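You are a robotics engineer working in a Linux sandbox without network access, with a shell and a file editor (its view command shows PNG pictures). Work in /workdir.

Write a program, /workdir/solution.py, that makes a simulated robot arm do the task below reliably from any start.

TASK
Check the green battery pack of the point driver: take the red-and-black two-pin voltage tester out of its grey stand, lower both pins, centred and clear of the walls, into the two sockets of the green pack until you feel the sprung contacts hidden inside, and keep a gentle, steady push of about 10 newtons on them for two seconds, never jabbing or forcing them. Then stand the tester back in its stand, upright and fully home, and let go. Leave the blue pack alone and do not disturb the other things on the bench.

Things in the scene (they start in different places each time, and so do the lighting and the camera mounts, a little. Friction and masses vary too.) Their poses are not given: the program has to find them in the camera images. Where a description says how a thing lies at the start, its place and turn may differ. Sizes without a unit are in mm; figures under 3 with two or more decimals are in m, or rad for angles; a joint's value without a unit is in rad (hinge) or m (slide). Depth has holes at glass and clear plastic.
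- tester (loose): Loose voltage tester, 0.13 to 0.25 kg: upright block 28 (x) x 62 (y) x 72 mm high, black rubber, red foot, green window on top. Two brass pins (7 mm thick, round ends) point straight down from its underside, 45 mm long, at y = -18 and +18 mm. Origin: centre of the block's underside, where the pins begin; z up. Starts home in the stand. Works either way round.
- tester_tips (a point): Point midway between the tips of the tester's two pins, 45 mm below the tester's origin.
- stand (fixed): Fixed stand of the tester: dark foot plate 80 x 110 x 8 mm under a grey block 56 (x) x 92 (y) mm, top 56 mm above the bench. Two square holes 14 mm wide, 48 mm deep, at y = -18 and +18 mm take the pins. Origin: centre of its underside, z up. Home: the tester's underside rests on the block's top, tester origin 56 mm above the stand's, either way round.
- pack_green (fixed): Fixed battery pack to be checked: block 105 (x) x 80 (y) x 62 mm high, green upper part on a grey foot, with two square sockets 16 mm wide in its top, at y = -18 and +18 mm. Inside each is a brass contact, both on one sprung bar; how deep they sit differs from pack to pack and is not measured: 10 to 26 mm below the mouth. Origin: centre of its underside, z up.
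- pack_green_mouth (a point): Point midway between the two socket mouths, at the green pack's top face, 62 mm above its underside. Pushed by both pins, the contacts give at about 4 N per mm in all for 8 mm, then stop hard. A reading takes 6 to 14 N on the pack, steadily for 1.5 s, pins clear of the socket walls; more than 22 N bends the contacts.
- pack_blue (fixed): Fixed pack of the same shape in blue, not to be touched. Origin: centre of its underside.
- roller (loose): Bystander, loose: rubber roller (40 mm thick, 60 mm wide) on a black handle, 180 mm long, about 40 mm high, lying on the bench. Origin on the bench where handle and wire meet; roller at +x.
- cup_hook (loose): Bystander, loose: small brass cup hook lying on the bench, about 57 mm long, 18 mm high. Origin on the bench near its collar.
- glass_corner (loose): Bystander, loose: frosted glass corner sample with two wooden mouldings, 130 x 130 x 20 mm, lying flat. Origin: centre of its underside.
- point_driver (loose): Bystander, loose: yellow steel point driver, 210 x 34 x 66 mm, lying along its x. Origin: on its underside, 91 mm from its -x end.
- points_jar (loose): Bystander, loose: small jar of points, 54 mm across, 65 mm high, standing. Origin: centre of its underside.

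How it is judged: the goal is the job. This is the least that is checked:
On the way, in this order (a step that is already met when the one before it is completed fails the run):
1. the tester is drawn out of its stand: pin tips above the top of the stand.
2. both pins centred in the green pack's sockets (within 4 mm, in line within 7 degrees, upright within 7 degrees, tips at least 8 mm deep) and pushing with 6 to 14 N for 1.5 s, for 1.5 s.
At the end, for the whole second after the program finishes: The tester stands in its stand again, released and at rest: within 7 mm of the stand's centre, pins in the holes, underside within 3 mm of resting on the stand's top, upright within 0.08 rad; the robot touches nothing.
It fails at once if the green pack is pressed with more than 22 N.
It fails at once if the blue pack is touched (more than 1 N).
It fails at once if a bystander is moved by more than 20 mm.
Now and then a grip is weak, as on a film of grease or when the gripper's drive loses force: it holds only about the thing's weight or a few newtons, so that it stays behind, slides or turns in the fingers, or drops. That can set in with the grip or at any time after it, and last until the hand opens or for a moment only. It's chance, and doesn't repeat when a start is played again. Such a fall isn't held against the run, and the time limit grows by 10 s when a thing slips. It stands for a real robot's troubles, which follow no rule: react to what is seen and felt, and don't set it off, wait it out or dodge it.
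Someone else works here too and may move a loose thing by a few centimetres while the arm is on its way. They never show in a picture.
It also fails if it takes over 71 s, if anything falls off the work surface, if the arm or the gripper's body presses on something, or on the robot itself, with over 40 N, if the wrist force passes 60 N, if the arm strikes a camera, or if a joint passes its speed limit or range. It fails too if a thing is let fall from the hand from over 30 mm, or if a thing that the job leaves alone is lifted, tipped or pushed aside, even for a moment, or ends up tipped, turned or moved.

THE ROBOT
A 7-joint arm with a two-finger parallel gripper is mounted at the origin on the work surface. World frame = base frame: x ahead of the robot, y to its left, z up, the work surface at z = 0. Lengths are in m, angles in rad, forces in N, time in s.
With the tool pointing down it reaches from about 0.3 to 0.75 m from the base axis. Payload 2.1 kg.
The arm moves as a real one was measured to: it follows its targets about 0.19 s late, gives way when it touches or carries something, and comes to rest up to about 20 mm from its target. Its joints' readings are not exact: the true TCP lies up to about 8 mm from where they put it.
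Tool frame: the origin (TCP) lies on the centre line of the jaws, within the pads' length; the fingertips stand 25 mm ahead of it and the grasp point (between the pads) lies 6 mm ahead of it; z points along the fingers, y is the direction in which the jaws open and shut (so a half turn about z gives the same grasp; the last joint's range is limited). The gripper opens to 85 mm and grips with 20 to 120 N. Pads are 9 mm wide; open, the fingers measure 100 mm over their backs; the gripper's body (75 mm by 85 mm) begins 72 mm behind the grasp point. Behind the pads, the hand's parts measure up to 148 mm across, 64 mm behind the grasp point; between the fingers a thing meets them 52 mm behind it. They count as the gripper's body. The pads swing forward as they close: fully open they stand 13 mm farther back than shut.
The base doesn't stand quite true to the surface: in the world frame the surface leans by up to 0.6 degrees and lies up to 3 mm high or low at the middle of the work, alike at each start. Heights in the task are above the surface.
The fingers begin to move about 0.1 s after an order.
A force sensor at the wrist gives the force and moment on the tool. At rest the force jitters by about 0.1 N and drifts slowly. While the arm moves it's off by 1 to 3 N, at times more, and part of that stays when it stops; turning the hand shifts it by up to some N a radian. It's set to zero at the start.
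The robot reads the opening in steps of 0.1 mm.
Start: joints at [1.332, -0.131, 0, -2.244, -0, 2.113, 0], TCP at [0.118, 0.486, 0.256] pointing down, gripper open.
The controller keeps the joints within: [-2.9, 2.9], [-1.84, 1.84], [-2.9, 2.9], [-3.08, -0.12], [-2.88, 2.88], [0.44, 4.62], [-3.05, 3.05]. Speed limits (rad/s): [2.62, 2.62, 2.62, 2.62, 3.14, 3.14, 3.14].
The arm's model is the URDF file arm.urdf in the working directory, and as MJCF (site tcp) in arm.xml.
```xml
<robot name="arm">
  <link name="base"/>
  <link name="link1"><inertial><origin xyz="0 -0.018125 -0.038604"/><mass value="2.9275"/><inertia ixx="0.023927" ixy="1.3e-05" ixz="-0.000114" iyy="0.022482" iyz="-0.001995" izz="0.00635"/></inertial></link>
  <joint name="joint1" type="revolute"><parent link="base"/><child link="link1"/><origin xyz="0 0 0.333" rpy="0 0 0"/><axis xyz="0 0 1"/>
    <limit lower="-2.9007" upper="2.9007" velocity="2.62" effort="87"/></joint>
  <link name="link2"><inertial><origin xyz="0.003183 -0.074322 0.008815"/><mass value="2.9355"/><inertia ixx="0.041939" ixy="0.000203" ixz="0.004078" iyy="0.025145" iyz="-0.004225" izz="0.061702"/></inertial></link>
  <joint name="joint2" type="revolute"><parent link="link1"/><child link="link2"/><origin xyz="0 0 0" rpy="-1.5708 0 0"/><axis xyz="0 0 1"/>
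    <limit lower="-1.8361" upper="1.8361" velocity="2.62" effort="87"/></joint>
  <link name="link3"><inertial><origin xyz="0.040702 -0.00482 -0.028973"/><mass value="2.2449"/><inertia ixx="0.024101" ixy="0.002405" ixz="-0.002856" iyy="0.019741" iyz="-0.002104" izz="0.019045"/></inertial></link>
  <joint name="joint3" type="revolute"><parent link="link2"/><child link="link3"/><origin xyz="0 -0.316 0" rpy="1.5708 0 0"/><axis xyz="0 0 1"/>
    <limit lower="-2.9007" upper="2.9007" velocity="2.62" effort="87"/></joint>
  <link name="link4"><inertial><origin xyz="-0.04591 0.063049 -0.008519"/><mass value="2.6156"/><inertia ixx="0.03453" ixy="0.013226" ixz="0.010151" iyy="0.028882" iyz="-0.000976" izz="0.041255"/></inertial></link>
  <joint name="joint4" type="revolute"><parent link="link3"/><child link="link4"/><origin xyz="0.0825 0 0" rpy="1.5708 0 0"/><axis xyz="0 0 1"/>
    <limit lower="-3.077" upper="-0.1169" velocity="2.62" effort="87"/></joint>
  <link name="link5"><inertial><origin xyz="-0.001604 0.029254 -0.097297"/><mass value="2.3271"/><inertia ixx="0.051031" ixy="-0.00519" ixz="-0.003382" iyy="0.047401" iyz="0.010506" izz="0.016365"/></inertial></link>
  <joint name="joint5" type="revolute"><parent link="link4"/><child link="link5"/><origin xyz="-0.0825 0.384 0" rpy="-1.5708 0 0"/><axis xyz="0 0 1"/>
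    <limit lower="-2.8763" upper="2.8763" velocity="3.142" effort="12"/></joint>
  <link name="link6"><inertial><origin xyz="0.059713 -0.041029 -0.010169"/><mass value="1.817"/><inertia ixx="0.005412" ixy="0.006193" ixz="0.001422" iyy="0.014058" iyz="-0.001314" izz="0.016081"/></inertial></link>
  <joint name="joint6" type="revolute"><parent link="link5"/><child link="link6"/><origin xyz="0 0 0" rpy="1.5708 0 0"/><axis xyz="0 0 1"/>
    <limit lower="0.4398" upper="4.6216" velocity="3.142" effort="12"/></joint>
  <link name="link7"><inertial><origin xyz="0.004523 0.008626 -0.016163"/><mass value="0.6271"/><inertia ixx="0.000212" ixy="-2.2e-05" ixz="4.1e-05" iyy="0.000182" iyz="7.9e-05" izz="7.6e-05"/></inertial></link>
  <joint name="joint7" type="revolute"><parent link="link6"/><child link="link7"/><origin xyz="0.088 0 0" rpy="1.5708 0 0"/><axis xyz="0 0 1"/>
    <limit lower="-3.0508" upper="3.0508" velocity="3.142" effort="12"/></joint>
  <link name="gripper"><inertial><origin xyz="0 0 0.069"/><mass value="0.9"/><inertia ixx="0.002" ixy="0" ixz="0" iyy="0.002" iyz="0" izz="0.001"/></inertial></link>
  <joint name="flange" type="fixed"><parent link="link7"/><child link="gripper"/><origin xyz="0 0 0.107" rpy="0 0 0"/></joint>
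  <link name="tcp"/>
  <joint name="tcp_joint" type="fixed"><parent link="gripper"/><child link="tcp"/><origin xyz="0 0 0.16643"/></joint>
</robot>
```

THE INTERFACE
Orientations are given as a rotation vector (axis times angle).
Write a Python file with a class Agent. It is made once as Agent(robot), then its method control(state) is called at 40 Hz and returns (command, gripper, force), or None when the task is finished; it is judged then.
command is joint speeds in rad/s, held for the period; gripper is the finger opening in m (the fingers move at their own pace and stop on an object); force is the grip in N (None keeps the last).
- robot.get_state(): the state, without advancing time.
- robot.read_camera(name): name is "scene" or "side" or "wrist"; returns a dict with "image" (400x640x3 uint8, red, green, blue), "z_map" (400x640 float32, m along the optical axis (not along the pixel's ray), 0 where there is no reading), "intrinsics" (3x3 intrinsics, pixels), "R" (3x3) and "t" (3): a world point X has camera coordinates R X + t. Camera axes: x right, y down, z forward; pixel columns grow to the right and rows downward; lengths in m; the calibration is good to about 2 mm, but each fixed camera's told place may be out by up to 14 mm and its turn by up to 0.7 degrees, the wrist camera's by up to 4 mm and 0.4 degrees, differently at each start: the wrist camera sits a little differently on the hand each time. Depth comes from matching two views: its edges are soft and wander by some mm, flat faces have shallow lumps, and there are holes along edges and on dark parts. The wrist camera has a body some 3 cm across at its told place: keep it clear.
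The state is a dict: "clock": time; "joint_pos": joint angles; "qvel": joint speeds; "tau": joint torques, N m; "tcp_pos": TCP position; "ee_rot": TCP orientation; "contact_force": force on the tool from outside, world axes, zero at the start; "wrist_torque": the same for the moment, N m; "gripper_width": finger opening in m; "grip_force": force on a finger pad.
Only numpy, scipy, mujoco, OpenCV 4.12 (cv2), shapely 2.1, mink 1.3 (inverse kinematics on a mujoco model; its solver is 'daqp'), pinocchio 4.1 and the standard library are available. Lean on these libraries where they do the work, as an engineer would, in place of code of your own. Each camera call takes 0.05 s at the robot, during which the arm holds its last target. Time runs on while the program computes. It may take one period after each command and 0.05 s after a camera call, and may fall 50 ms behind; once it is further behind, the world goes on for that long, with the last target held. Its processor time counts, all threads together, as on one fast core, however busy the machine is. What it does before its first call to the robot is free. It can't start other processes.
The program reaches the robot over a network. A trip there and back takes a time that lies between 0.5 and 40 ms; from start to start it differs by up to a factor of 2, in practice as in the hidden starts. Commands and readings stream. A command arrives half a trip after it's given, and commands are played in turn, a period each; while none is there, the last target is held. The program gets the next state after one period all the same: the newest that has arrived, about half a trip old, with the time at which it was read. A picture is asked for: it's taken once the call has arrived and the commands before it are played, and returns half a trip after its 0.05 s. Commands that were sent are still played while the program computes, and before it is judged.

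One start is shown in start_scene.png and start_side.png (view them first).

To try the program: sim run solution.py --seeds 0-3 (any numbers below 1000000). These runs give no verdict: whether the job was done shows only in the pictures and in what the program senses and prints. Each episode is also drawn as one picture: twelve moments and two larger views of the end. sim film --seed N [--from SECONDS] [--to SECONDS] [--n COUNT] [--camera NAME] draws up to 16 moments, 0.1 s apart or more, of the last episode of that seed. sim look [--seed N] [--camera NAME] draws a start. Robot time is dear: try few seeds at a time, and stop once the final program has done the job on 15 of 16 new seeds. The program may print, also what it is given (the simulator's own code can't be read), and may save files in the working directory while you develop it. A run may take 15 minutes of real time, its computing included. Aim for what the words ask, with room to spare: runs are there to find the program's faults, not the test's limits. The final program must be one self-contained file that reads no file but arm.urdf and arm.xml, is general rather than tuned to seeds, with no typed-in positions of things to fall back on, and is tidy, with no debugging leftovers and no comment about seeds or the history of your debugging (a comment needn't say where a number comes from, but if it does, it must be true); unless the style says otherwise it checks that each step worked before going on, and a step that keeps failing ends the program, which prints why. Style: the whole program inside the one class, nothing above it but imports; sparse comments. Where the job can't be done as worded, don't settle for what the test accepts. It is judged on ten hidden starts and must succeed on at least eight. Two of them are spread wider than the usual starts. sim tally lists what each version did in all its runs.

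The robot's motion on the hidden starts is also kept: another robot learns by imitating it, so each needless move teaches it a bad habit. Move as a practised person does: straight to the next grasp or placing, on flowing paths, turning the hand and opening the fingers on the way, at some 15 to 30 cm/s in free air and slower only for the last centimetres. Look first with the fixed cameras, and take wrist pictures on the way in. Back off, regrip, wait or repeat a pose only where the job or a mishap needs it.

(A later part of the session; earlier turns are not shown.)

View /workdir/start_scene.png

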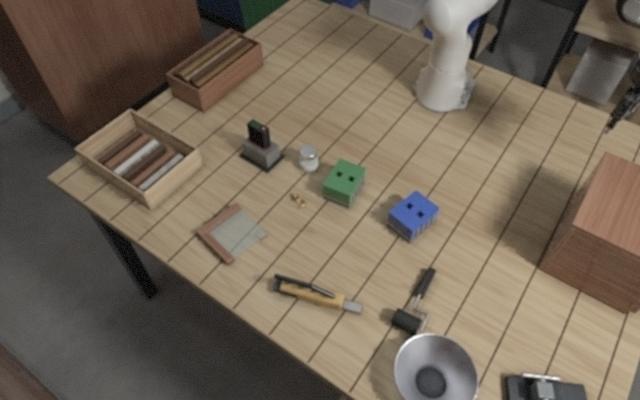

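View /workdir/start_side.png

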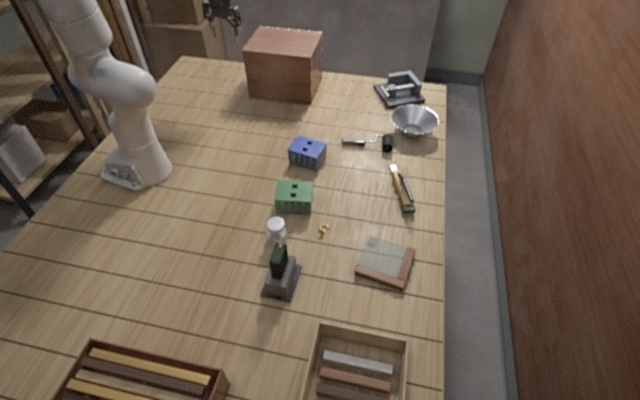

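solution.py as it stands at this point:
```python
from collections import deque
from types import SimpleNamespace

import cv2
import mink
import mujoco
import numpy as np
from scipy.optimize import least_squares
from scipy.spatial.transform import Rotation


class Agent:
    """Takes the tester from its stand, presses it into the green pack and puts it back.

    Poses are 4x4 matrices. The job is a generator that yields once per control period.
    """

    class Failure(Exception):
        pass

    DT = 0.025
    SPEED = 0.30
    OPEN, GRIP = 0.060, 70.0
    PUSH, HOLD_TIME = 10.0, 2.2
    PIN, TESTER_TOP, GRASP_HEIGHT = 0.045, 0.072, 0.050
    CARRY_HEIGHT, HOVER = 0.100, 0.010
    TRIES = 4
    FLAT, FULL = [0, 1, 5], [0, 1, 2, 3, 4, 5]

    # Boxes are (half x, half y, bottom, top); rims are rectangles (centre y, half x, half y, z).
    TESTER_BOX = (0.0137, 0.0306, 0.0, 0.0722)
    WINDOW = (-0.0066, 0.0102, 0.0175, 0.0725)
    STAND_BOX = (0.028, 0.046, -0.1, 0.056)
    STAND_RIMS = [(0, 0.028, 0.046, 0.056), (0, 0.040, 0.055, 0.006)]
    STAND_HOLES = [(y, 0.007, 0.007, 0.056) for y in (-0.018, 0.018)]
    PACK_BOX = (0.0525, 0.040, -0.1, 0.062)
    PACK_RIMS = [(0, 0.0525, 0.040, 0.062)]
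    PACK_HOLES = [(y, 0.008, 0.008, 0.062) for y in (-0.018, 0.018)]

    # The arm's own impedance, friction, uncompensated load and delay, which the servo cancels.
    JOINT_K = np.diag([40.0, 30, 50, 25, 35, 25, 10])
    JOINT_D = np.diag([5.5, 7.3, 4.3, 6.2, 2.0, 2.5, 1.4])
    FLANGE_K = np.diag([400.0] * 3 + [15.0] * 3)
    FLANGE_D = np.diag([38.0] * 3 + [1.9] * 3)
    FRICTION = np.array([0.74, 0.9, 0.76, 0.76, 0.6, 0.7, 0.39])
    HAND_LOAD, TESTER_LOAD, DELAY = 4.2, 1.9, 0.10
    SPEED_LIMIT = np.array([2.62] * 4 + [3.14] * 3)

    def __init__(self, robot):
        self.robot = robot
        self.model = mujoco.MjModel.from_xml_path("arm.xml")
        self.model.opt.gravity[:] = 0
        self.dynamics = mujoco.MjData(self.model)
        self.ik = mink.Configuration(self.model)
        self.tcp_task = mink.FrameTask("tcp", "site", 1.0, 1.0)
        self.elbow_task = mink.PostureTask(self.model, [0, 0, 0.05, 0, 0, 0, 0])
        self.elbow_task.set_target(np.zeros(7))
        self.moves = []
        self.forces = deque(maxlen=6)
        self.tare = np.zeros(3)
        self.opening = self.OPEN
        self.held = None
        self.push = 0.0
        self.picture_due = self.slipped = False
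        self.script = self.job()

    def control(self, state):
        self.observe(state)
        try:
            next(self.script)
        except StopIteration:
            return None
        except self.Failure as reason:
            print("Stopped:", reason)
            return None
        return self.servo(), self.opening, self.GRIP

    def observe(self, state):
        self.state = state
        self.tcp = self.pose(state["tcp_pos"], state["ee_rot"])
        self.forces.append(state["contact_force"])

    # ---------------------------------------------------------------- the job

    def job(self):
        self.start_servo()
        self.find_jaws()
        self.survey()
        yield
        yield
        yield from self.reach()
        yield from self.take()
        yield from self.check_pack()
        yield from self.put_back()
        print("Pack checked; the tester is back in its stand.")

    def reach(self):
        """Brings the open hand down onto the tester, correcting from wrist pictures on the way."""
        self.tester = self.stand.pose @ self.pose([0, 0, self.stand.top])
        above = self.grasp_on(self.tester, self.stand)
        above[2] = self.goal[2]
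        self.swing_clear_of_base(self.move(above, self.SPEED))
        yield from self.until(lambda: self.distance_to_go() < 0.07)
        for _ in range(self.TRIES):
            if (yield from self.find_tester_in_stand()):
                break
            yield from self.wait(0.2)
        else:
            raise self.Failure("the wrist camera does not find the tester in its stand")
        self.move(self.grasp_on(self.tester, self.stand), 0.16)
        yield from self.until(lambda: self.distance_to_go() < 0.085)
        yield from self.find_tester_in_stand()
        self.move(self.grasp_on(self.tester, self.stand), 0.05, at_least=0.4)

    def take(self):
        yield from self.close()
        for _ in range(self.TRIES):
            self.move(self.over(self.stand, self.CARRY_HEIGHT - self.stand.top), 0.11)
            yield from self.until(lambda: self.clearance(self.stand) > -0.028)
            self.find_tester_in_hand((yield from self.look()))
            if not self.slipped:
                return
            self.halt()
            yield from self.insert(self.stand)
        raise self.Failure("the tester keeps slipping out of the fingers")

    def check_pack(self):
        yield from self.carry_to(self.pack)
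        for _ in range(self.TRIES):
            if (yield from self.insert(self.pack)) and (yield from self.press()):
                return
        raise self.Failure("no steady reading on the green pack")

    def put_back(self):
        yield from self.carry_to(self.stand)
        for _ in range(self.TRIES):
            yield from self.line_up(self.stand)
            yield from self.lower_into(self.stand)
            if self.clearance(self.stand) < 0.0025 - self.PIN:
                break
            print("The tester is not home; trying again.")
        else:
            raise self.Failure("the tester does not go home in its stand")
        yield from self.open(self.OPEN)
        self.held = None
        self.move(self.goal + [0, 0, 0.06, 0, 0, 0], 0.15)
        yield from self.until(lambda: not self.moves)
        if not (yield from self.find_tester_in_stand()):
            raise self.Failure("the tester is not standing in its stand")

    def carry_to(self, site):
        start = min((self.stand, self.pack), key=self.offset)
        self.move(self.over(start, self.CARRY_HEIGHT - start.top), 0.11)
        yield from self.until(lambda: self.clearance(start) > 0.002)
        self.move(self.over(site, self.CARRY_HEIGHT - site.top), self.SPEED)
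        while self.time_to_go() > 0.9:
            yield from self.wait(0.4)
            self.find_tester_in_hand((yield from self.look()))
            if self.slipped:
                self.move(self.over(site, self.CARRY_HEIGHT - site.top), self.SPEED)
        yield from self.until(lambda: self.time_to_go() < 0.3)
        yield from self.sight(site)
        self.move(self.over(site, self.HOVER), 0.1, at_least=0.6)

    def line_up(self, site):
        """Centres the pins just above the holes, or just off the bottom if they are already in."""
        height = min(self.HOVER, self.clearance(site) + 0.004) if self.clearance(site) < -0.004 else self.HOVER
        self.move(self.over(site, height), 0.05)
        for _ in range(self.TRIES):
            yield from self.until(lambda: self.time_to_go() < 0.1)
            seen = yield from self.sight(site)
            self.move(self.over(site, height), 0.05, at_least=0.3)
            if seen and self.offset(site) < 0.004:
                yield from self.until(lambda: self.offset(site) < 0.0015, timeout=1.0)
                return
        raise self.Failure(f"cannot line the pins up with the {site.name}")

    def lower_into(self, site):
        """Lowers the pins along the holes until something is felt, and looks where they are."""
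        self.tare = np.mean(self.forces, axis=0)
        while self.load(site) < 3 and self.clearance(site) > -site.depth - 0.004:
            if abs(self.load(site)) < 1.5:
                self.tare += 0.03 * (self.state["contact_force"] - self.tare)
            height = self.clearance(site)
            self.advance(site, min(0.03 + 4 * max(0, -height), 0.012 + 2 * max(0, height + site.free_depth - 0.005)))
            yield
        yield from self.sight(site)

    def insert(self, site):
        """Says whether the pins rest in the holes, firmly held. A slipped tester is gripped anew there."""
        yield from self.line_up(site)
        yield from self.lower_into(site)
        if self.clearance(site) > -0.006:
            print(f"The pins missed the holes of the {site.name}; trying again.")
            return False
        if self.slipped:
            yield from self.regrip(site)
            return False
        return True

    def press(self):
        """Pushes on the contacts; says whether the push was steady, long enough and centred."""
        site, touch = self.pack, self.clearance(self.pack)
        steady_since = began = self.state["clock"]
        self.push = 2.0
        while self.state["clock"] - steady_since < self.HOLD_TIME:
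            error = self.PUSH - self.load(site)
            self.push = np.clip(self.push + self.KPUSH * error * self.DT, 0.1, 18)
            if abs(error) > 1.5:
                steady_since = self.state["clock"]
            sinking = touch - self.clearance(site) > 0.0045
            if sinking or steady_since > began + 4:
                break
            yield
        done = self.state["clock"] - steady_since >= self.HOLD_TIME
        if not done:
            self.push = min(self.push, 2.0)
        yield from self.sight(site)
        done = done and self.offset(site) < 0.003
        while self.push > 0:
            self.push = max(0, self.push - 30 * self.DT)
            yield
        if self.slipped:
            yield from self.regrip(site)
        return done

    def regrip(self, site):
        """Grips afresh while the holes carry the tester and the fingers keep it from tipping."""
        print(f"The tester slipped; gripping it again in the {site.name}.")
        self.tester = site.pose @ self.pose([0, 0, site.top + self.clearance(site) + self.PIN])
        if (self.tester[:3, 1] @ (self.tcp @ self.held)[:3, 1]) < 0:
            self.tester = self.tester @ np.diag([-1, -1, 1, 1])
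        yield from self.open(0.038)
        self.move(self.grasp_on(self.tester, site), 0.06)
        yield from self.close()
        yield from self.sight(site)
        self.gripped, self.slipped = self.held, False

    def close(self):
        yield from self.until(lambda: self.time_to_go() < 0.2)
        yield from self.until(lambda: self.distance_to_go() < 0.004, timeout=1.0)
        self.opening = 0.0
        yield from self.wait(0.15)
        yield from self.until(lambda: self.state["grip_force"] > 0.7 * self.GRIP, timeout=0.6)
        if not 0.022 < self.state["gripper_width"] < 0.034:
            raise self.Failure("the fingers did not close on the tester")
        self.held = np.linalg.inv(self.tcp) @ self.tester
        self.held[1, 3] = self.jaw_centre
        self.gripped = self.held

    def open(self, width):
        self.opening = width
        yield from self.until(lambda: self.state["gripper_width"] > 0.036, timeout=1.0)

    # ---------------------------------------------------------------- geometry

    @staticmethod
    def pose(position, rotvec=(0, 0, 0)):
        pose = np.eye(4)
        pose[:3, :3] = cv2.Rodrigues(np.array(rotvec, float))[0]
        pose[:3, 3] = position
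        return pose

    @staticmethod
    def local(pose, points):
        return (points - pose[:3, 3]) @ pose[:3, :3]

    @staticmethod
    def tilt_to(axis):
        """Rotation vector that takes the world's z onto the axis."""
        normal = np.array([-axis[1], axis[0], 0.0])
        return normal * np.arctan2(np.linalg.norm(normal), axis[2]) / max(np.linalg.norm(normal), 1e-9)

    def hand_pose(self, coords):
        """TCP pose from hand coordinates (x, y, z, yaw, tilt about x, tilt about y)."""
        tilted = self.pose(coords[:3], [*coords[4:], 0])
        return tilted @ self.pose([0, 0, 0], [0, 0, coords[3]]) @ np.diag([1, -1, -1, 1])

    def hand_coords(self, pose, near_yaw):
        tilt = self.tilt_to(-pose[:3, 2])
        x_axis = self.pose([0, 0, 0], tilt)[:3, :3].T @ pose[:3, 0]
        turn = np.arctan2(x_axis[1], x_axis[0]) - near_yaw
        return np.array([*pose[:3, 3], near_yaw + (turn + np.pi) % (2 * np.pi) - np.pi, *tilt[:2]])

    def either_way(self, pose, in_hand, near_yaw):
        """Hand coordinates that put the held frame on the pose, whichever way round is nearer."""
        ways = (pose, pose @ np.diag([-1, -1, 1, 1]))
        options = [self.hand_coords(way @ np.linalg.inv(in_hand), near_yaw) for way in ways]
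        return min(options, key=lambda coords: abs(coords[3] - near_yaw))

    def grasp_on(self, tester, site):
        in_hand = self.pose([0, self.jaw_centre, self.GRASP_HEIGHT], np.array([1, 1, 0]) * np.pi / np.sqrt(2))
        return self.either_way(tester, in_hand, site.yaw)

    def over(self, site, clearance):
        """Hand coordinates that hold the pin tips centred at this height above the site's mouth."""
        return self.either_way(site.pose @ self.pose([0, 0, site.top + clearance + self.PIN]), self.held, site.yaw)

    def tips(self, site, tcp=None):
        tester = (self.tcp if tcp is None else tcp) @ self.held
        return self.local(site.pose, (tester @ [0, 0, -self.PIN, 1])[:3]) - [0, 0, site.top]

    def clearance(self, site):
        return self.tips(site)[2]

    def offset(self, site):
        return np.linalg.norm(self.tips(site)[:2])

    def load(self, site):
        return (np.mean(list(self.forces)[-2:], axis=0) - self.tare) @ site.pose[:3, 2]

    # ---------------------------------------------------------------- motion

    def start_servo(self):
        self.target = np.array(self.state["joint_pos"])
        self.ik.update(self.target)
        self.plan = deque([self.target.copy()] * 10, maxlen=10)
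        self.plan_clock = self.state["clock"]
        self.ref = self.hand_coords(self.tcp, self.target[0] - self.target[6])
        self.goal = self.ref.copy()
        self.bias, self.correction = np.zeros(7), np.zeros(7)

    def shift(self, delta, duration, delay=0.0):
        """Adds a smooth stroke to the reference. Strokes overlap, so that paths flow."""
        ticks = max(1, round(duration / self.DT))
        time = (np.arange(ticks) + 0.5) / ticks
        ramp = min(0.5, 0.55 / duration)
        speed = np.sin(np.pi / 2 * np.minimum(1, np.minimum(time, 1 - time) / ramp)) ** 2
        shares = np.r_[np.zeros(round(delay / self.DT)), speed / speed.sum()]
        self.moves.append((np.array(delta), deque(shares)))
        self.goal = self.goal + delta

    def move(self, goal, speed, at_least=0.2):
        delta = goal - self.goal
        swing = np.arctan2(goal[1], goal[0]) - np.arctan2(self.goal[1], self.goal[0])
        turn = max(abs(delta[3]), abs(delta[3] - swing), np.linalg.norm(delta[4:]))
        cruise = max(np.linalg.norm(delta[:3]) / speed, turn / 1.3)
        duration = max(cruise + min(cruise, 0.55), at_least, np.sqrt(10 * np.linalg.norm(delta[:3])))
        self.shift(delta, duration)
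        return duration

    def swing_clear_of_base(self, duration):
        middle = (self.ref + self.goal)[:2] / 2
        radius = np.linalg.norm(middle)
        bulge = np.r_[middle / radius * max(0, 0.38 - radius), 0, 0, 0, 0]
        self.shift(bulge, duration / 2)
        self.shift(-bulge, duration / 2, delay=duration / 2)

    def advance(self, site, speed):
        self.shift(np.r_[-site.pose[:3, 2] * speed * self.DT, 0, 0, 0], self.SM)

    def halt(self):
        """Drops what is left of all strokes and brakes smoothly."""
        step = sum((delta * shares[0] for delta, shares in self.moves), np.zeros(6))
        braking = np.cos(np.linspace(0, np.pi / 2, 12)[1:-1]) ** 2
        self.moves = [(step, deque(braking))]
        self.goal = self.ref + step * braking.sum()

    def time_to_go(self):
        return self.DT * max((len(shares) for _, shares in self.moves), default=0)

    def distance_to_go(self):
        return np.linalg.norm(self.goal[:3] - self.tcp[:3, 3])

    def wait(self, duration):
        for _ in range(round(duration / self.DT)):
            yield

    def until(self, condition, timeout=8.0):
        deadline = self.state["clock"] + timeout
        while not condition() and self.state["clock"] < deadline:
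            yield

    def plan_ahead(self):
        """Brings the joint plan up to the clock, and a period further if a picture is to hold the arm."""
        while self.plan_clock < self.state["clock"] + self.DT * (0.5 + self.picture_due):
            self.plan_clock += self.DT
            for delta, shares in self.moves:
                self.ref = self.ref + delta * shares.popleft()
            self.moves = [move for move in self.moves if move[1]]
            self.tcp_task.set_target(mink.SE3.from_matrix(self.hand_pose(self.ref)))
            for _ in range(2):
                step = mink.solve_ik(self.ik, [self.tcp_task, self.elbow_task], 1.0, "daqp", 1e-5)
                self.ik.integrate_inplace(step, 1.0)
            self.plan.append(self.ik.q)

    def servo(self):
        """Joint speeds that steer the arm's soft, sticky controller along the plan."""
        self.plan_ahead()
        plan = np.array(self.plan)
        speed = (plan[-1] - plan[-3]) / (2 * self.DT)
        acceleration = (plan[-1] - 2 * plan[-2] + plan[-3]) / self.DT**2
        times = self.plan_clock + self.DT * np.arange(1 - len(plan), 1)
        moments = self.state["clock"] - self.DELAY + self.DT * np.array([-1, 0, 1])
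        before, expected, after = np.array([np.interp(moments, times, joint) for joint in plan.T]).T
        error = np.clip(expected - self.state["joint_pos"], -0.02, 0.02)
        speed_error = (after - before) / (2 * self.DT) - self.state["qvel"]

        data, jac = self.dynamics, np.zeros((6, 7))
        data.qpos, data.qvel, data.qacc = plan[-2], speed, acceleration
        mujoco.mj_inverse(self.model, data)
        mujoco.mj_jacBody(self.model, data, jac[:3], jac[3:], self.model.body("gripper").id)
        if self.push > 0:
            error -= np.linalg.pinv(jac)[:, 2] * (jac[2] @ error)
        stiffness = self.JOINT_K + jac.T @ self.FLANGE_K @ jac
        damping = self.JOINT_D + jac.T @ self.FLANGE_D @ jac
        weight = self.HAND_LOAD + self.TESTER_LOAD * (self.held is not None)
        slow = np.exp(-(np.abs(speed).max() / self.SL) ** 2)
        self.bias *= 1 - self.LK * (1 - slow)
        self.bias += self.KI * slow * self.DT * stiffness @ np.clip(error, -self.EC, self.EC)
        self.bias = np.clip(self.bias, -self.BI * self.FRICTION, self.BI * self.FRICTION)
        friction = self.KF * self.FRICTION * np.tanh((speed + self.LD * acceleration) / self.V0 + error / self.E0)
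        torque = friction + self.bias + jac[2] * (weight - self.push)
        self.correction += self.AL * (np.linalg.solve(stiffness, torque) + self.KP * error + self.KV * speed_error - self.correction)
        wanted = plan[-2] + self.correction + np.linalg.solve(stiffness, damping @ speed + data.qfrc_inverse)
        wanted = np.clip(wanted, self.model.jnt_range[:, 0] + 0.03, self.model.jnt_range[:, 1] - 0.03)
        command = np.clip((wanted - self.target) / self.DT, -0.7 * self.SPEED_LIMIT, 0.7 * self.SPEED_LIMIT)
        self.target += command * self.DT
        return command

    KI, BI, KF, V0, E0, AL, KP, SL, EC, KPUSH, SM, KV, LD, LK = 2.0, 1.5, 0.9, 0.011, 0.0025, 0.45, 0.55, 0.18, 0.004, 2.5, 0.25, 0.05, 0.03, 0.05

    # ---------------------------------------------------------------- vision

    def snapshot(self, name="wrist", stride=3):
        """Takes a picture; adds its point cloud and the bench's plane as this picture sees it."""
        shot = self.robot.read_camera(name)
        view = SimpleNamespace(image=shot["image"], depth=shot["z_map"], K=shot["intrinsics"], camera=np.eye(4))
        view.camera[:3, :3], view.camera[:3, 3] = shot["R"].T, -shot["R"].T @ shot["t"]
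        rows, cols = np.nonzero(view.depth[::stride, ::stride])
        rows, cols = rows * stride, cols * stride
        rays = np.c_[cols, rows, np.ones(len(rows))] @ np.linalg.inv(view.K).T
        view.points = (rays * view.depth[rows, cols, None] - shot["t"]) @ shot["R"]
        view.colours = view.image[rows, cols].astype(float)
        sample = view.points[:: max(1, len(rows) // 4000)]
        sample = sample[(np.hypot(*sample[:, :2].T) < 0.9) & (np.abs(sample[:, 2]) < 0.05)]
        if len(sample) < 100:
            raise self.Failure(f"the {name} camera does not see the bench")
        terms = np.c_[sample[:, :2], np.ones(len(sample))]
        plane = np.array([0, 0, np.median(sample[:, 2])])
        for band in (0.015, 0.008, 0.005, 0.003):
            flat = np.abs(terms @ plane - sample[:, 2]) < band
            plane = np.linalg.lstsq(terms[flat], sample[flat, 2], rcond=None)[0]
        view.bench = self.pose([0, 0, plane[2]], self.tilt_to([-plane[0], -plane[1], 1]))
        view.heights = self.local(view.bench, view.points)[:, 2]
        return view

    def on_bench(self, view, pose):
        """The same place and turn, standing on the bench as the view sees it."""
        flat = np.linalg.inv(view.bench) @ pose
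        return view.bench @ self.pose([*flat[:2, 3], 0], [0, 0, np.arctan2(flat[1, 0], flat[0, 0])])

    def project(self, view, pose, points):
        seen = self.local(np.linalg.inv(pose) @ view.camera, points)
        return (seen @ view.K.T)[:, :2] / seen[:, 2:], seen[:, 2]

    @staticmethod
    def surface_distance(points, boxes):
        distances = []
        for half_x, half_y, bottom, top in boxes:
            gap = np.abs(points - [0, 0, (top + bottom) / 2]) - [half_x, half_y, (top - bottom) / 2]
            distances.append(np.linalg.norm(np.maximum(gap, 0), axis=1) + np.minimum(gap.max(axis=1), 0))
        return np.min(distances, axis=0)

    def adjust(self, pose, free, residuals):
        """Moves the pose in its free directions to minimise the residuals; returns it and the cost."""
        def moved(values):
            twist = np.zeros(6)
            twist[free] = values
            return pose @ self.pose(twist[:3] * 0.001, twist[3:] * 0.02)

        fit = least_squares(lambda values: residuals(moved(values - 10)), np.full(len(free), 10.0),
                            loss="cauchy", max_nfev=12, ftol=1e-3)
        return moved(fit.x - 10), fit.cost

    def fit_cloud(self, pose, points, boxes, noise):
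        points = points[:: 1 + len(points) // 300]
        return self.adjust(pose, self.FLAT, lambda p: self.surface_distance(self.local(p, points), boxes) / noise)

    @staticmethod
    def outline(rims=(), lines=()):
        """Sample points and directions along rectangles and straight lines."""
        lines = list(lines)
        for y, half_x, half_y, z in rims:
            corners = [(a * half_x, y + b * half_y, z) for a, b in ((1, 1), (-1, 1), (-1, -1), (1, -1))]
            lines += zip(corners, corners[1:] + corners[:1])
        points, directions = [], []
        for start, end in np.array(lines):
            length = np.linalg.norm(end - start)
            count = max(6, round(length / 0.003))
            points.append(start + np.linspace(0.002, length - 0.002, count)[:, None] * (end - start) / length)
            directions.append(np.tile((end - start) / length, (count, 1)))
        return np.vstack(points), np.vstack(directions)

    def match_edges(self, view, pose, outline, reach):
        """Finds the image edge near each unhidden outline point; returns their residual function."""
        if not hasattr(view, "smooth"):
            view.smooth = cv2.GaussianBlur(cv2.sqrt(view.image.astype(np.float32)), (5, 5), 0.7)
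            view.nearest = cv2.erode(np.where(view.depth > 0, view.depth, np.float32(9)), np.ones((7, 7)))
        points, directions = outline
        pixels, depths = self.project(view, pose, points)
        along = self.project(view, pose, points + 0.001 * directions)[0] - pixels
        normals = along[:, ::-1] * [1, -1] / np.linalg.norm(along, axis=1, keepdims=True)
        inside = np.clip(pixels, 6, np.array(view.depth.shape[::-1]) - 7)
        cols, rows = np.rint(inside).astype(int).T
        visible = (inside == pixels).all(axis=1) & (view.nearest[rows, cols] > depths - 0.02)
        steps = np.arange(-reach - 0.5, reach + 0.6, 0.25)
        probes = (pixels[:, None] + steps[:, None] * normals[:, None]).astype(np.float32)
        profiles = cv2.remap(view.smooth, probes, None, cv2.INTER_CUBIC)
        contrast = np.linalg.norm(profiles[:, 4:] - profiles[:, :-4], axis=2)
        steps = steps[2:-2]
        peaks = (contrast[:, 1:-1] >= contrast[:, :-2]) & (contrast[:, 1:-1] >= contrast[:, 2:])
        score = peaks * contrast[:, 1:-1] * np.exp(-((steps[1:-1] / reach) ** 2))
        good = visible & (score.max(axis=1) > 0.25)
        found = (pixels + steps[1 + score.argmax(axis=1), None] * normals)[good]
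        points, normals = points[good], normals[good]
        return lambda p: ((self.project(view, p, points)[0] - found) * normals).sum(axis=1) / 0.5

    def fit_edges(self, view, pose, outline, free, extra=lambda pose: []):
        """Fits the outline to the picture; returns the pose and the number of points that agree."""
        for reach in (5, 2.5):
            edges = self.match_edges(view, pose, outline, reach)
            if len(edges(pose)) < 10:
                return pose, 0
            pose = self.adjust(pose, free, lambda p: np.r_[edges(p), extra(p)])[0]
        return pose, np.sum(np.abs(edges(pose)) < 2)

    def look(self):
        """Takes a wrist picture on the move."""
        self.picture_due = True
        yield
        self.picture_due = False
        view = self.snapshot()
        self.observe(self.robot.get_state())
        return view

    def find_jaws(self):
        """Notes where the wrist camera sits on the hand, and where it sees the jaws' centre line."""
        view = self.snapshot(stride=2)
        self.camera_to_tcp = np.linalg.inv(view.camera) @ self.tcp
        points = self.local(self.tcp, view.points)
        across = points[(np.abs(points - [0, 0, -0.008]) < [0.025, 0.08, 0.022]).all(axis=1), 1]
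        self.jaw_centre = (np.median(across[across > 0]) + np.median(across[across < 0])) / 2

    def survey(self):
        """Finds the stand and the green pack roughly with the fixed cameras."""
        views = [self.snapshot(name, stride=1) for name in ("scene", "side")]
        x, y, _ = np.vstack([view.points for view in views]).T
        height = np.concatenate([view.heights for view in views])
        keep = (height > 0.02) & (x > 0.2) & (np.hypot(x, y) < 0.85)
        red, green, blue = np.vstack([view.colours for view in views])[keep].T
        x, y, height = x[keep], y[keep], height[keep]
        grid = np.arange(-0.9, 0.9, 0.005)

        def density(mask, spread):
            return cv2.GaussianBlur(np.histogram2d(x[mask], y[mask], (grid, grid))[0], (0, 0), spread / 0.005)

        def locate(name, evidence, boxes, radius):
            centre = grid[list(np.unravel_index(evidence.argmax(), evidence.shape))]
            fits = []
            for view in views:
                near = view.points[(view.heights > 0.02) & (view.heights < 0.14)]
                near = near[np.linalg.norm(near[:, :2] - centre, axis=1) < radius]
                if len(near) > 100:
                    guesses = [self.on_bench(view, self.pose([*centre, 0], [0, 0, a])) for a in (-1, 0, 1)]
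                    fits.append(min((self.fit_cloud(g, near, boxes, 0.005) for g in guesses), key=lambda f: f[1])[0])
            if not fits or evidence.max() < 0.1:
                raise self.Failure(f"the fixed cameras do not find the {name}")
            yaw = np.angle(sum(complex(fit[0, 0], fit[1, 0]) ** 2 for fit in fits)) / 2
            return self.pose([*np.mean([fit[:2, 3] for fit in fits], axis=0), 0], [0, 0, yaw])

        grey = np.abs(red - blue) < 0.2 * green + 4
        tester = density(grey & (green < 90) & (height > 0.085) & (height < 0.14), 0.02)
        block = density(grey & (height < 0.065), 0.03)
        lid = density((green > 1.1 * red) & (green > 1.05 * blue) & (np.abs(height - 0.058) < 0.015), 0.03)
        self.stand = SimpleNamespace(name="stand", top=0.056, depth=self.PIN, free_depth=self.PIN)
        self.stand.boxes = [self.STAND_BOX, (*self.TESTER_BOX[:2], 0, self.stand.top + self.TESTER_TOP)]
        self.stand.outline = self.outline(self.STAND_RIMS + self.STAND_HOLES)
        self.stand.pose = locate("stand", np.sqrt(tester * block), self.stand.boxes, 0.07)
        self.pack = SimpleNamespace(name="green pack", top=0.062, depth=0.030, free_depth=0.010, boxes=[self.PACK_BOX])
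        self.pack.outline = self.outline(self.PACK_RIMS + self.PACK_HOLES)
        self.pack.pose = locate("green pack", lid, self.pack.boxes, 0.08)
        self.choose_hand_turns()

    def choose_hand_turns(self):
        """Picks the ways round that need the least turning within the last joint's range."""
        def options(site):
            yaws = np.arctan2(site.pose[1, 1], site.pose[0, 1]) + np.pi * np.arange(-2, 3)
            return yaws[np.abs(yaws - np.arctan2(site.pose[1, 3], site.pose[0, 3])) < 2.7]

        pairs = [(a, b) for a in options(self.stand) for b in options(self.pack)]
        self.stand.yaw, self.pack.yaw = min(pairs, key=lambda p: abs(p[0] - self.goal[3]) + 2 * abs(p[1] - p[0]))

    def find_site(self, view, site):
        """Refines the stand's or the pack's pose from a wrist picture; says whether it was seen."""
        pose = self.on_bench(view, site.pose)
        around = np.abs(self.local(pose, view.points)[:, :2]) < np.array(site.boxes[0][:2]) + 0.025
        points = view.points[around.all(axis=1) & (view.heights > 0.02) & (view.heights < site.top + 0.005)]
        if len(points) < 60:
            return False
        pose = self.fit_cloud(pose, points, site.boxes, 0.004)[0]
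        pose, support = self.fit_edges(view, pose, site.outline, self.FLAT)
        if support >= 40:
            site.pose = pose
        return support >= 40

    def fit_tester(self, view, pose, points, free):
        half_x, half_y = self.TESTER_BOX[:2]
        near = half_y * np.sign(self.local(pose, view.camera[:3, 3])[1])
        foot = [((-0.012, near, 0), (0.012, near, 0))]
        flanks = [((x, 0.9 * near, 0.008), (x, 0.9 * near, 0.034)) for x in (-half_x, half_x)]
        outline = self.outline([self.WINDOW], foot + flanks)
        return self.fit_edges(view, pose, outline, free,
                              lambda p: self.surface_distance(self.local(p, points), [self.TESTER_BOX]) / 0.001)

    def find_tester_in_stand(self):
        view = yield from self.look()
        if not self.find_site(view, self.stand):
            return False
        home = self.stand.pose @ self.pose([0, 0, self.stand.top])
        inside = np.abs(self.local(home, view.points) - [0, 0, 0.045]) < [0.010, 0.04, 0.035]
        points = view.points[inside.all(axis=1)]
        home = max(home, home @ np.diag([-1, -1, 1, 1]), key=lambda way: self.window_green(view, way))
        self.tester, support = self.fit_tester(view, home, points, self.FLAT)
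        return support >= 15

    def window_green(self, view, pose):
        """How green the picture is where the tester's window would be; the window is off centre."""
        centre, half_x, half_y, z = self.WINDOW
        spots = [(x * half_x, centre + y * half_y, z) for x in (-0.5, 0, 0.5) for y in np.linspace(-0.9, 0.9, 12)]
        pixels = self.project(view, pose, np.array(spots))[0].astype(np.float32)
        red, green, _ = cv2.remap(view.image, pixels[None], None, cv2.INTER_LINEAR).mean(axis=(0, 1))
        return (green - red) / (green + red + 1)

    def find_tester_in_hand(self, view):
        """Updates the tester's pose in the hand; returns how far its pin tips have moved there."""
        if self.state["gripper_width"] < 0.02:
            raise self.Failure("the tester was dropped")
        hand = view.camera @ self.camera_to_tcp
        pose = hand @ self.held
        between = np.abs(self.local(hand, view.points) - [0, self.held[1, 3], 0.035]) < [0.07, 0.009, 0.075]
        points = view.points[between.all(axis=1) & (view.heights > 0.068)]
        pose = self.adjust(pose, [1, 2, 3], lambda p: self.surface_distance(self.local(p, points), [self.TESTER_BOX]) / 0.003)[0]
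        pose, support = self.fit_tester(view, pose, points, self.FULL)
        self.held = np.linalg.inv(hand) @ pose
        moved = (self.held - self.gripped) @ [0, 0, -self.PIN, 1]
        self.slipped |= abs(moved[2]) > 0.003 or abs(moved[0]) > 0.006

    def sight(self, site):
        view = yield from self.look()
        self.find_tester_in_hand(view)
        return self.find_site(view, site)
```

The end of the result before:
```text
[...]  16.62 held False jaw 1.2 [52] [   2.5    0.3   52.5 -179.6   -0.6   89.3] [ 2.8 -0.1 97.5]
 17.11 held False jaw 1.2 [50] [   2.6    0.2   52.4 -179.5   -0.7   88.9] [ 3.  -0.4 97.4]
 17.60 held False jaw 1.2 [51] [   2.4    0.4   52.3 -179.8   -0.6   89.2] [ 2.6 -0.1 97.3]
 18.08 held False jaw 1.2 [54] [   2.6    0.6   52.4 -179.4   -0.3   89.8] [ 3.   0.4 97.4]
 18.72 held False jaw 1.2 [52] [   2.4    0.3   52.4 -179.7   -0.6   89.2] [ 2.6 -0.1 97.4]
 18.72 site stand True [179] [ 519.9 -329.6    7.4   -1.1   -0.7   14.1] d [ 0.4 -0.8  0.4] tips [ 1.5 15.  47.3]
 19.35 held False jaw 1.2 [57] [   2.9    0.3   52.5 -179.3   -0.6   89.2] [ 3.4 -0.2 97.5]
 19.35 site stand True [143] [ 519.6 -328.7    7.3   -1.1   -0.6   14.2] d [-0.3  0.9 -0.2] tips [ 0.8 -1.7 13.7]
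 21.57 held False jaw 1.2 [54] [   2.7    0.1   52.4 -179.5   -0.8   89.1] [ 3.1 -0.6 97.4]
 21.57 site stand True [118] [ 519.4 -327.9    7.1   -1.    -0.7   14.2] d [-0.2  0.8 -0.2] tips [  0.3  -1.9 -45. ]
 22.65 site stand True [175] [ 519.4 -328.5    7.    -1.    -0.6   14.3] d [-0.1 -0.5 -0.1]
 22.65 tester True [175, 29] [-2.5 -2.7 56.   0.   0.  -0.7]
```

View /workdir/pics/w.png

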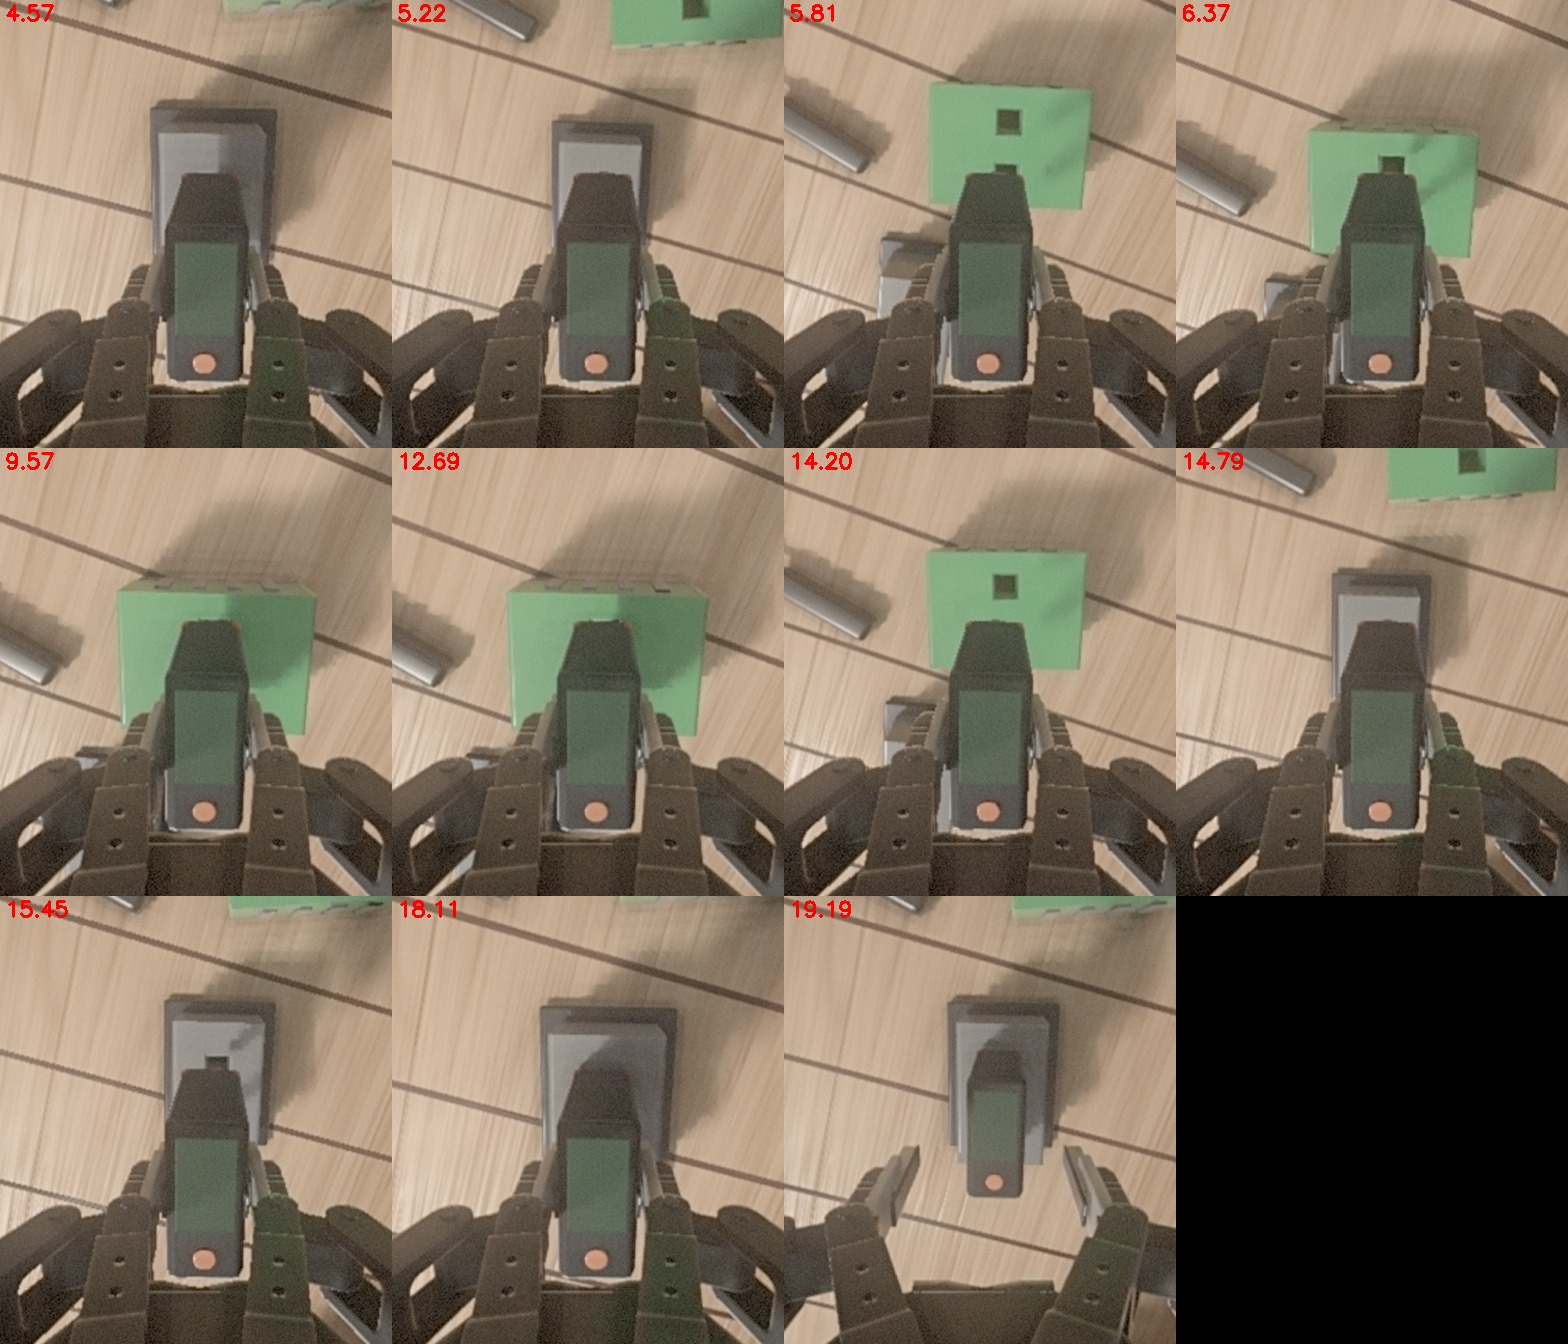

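```bash
cd /workdir; python - <<'E'
s=open('solution.py').read()
a=s.index("    def take(self):"); b=s.index("    def press(self):")
s=s[:a]+'''    def take(self):
        yield from self.close()
        for _ in range(self.TRIES):
            self.lift(self.CARRY_HEIGHT - self.stand.top - self.clearance(self.stand))
            yield from self.until(lambda: self.clearance(self.stand) > -0.028)
            self.find_tester_in_hand((yield from self.look()))
            if not self.insecure:
                return
            self.halt()
            yield from self.insert(self.stand)
        raise self.Failure("the tester keeps slipping out of the fingers")

    def check_pack(self):
        yield from self.carry(self.stand, self.pack)
        for _ in range(self.TRIES):
            if (yield from self.insert(self.pack)) and (yield from self.press()):
                return
        raise self.Failure("no steady reading on the green pack")

    def put_back(self):
        self.lift(self.CARRY_HEIGHT - self.pack.top - self.clearance(self.pack))
        yield from self.carry(self.pack, self.stand)
        for _ in range(self.TRIES):
            yield from self.line_up(self.stand)
            yield from self.lower_into(self.stand)
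            if self.clearance(self.stand) < 0.0025 - self.PIN:
                break
            print("The tester is not home; trying again.")
        else:
            raise self.Failure("the tester does not go home in its stand")
        yield from self.open(self.OPEN)
        self.held = None
        self.lift(0.06)
        yield from self.until(lambda: not self.moves)
        if not (yield from self.find_tester_in_stand()):
            raise self.Failure("the tester is not standing in its stand")

    def carry(self, start, site):
        """Swings over to the site as soon as the rising pins are clear, watching for slips."""
        yield from self.until(lambda: self.clearance(start) > 0.002)
        self.move(self.over(site, self.CARRY_HEIGHT - site.top), self.SPEED)
        while self.time_to_go() > 1.1:
            yield from self.wait(0.6)
            self.find_tester_in_hand((yield from self.look()))
            if self.insecure:
                self.move(self.over(site, self.CARRY_HEIGHT - site.top), self.SPEED)
        yield from self.until(lambda: self.time_to_go() < 0.35)
        yield from self.sight(site)

    def line_up(self, site):
        """Centres the pins just above the holes, or just off the bottom if they are already in."""
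        height = self.clearance(site) + 0.003 if self.clearance(site) < -0.006 else self.HOVER
        self.move(self.over(site, height), 0.1)
        for _ in range(self.TRIES):
            yield from self.until(lambda: self.time_to_go() < 0.2)
            seen = yield from self.sight(site)
            goal = self.over(site, height)
            small = np.linalg.norm((goal - self.goal)[:3]) < 0.005
            self.move(goal, 0.1)
            if seen and small:
                return
        raise self.Failure(f"cannot line the pins up with the {site.name}")

    def lower_into(self, site):
        """Lowers the pins into the holes until something is felt, and looks where they are."""
        yield from self.wait(0.15)
        self.tare = np.mean(self.forces, axis=0)
        deadline = self.state["clock"] + 6
        while self.state["clock"] < deadline:
            height = self.clearance(site)
            if self.load() > (3 if height < 0.003 else 7) or height < -site.depth - 0.004:
                break
            if height > 0.003 or abs(self.load()) < 1.5:
                self.tare += (0.15 if height > 0.003 else 0.03) * (self.state["contact_force"] - self.tare)
            speed = min(0.03 + 4 * max(0, -height), 0.013 + 2.5 * max(0, height + site.free_depth - 0.005))
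            if height > 0:
                speed *= np.clip((0.002 + 0.25 * height - self.offset(site)) / 0.001, 0.1, 1)
            self.shift([0, 0, -speed * self.DT, 0, 0, 0], 0.25)
            yield
        yield from self.sight(site)

    def insert(self, site):
        """Says whether the pins rest in the holes, firmly held. A poor grip is renewed there."""
        yield from self.line_up(site)
        yield from self.lower_into(site)
        if self.clearance(site) > -0.006:
            print(f"The pins missed the holes of the {site.name}; trying again.")
            return False
        if self.insecure:
            yield from self.regrip(site)
            return False
        return True

'''+s[b:]
s=s.replace("self.slipped","self.insecure").replace("self.load(site)","self.load()")
s=s.replace('''    def load(self, site):
        return (np.mean(list(self.forces)[-2:], axis=0) - self.tare) @ site.pose[:3, 2]''','''    def load(self):
        return (self.forces[-1][2] + self.forces[-2][2]) / 2 - self.tare[2]''')
a=s.index("    def advance("); b=s.index("    def halt")
s=s[:a]+'''    def lift(self, height):
        self.move(self.goal + [0, 0, height, 0, 0, 0], 0.12)

'''+s[b:]
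s=s.replace("def move(self, goal, speed, at_least=0.2):","def move(self, goal, speed):").replace("0.55), at_least, np.sqrt","0.55), 0.45, np.sqrt").replace(", at_least=0.4)",")")
s=s.replace("HOVER = 0.100, 0.010","HOVER = 0.100, 0.013")
s=s.replace("OPEN, GRIP = 0.060, 70.0","OPEN, GRIP, SQUEEZE = 0.060, 60.0, 120.0")
s=s.replace('''        try:
            next(self.script)''','''        if self.gripped is not None and state["grip_force"] < 0.8 * self.GRIP:
            self.insecure = True
        try:
            next(self.script)''')
s=s.replace("self.opening, self.GRIP\n","self.opening, self.SQUEEZE if self.insecure else self.GRIP\n")
s=s.replace("        self.held = None\n        self.push","        self.held = self.gripped = None\n        self.push")
s=s.replace("        self.opening = width\n","        self.opening, self.gripped, self.insecure = width, None, False\n")
s=s.replace('''self.state["grip_force"] > 0.7 * self.GRIP, timeout=0.6)''','''self.state["grip_force"] > 0.9 * self.GRIP, timeout=0.5)''')
s=s.replace("        self.gripped = self.held\n","        self.gripped, self.sightings = self.held, 0\n")
s=s.replace("        self.gripped, self.insecure = self.held, False\n","        self.gripped = self.held\n        self.insecure = False\n")
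s=s.replace('''        self.held = np.linalg.inv(hand) @ pose
        moved =''','''        change = np.linalg.inv(hand @ self.held) @ pose
        same = np.linalg.norm((change @ [0, 0, -self.PIN, 1])[1:3] - [0, -self.PIN]) < 0.0015
        self.sightings = min(self.sightings + 1, 4) if same else 1
        turn = Rotation.from_matrix(change[:3, :3]).as_rotvec()
        self.held = self.held @ self.pose(change[:3, 3] / self.sightings, turn / self.sightings)
        moved =''')
s=s.replace("KPUSH, SM, KV, LD, LK = 2.0, 1.5,","KPUSH, SM, KV, LD, LK = 2.5, 2.0,")
open('solution.py','w').write(s)
s=open('dev/dbg.py').read()
s=s.replace("s.slipped","s.insecure")
open('dev/dbg.py','w').write(s)
E
sim run dev/dbg.py --seeds 13-24 | grep -v 'drawn\|printed:'
```

```text
seed 13: ran (19.09 s, 0.07 s of it while the program computed)
  peaks (forces smoothed over 0.04 s; joint_speed as a share of its limit): {'wrist_N': 8.47, 'joint_speed': 0.28}
    Pack checked; the tester is back in its stand.
    /workdir/data/run_216837_23801.pkl
    stand maxoff [1.1 1.2] depth -46.1 green pack maxoff [1.3 1.3] depth -28.4 Fmax 10.1 grip min 59 stand [563.1 274.5 -12.9] pack [477.2 138.6 -23.4]
    17.79 tester True [154, 36] [ 0.7 -0.3 56.   0.   0.  -0.3]
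seed 14: ran (19.19 s, 0.12 s of it while the program computed)
  peaks (forces smoothed over 0.04 s; joint_speed as a share of its limit): {'wrist_N': 9.14, 'joint_speed': 0.34}
    Pack checked; the tester is back in its stand.
    /workdir/data/run_216836_23805.pkl
    stand maxoff [2.2 1.1] depth -45.0 green pack maxoff [1.8 0.9] depth -13.6 Fmax 10.6 grip min 59 stand [685.8  85.8  18.1] pack [437.8 242.2   9.4]
    17.84 tester True [167, 16] [-0.5 -1.1 56.   0.   0.   2.5]
seed 15: ran (24.38 s, 0.17 s of it while the program computed)
  peaks (forces smoothed over 0.04 s; joint_speed as a share of its limit): {'wrist_N': 8.81, 'joint_speed': 0.3}
    The tester slipped; gripping it again in the stand.
    Pack checked; the tester is back in its stand.
    /workdir/data/run_216853_23804.pkl
    stand maxoff [3.  0.8] depth -48.9 green pack maxoff [1.9 0.9] depth -26.1 Fmax 10.2 grip min 16 stand [ 557.1 -171.7  -24. ] pack [635.2 308.3  -7.7]
    22.99 tester True [172, 28] [ 1.7 -0.5 56.   0.   0.  -1. ]
seed 16: ran (20.58 s, 0.14 s of it while the program computed)
  peaks (forces smoothed over 0.04 s; joint_speed as a share of its limit): {'wrist_N': 8.89, 'joint_speed': 0.27}
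    Pack checked; the tester is back in its stand.
    /workdir/data/run_216839_23802.pkl
    stand maxoff [0.9 1.4] depth -45.8 green pack maxoff [1.7 0.6] depth -27.3 Fmax 10.2 grip min 59 stand [507.1 386.5  -8.3] pack [603.9 -64.6  15.8]
    19.23 tester True [165, 43] [ 1.  -0.3 56.   0.   0.  -0.7]
seed 17: ran (22.31 s, 0.17 s of it while the program computed)
  peaks (forces smoothed over 0.04 s; joint_speed as a share of its limit): {'wrist_N': 8.6, 'joint_speed': 0.4}
    Pack checked; the tester is back in its stand.
    /workdir/data/run_216873_27279.pkl
    stand maxoff [1.7 1.1] depth -45.9 green pack maxoff [1.5 1.1] depth -20.5 Fmax 10.1 grip min 59 stand [ 616.1 -315.8   -7.5] pack [588.9 270.2   4.5]
    20.90 tester True [182, 35] [ 0.2 -0.6 56.  -0.   0.   0.7]
seed 18: ran (22.74 s, 0.1 s of it while the program computed)
  peaks (forces smoothed over 0.04 s; joint_speed as a share of its limit): {'wrist_N': 9.17, 'joint_speed': 0.33}
    Pack checked; the tester is back in its stand.
    /workdir/data/run_216879_27282.pkl
    stand maxoff [1.7 1.3] depth -45.4 green pack maxoff [1.7 2. ] depth -18.7 Fmax 10.2 grip min 59 stand [ 430.3 -405.3  -22.1] pack [608.1 241.8   2.9]
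    21.34 tester True [178, 39] [ 0.7 -1.9 56.  -0.   0.   0.1]
seed 19: ran (6.81 s, 0.09 s of it while the program computed)
  peaks (forces smoothed over 0.04 s; joint_speed as a share of its limit): {'wrist_N': 7.13, 'joint_speed': 0.27}
    Stopped: the tester was dropped
    /workdir/data/run_216867_27489.pkl
    stand maxoff [2. 3.] depth -45.0 Fmax 0.0 grip min 0 stand [585.9  -4.8 -23.1] pack [519.2 247.7   4.8]
    5.19 held True jaw 1.6 [42] [   1.9    1.9   75.3 -179.    -0.    91. ] [  2.7   1.9 120.2]
seed 20: ran (26.31 s, 0.2 s of it while the program computed)
  peaks (forces smoothed over 0.04 s; joint_speed as a share of its limit): {'wrist_N': 8.88, 'joint_speed': 0.34}
    The tester slipped; gripping it again in the green pack.
    Pack checked; the tester is back in its stand.
    /workdir/data/run_216900_29284.pkl
    stand maxoff [1.1 0.7] depth -46.2 green pack maxoff [1.9 1.3] depth -34.2 Fmax 10.2 grip min 13 stand [ 478.  -418.5    0.9] pack [676.  225.   21.8]
    24.89 tester True [179, 31] [ 0.5 -1.2 56.  -0.   0.  -1. ]
seed 21: ran (21.47 s, 0.13 s of it while the program computed)
  peaks (forces smoothed over 0.04 s; joint_speed as a share of its limit): {'wrist_N': 8.78, 'joint_speed': 0.28}
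    Pack checked; the tester is back in its stand.
    /workdir/data/run_216905_30813.pkl
    stand maxoff [1.6 1.7] depth -46.4 green pack maxoff [1.3 0.9] depth -27.7 Fmax 10.2 grip min 59 stand [632.3 192.5 -21.5] pack [ 601.  -343.9  -18. ]
    20.11 tester True [152, 34] [ 0.7 -0.7 56.   0.   0.  -0.8]
seed 22: ran (21.17 s, 0.23 s of it while the program computed)
  peaks (forces smoothed over 0.04 s; joint_speed as a share of its limit): {'wrist_N': 9.1, 'joint_speed': 0.26}
    Pack checked; the tester is back in its stand.
    /workdir/data/run_216912_31588.pkl
    stand maxoff [3.9 1. ] depth -45.2 green pack maxoff [0.8 1.3] depth -27.3 Fmax 10.2 grip min 59 stand [499.5 239.4   7.7] pack [ 514.  -296.2   15.3]
    19.78 tester True [151, 30] [ 1.6 -0.3 56.   0.   0.  -0.4]
seed 23: ran (21.16 s, 0.16 s of it while the program computed)
  peaks (forces smoothed over 0.04 s; joint_speed as a share of its limit): {'wrist_N': 8.81, 'joint_speed': 0.34}
    Pack checked; the tester is back in its stand.
    /workdir/data/run_216916_32011.pkl
    stand maxoff [1.7 1.1] depth -45.0 green pack maxoff [1.7 0.4] depth -17.8 Fmax 10.1 grip min 59 stand [ 542.5 -388.6  -20.5] pack [526.3  -2.9 -13.6]
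    19.80 tester True [174, 47] [ 0.3 -1.1 56.  -0.   0.   0.4]
seed 24: ran (20.92 s, 0.08 s of it while the program computed)
  peaks (forces smoothed over 0.04 s; joint_speed as a share of its limit): {'wrist_N': 8.46, 'joint_speed': 0.33}
    Pack checked; the tester is back in its stand.
    /workdir/data/run_216942_1357.pkl
    stand maxoff [1.8 0.8] depth -45.4 green pack maxoff [1.5 0.8] depth -24.1 Fmax 10.1 grip min 59 stand [ 489.  -354.9    0.1] pack [604.6 -62.1 -19.3]
    19.62 tester True [185, 32] [ 0.8 -0.8 56.  -0.   0.  -0. ]
12 run
```

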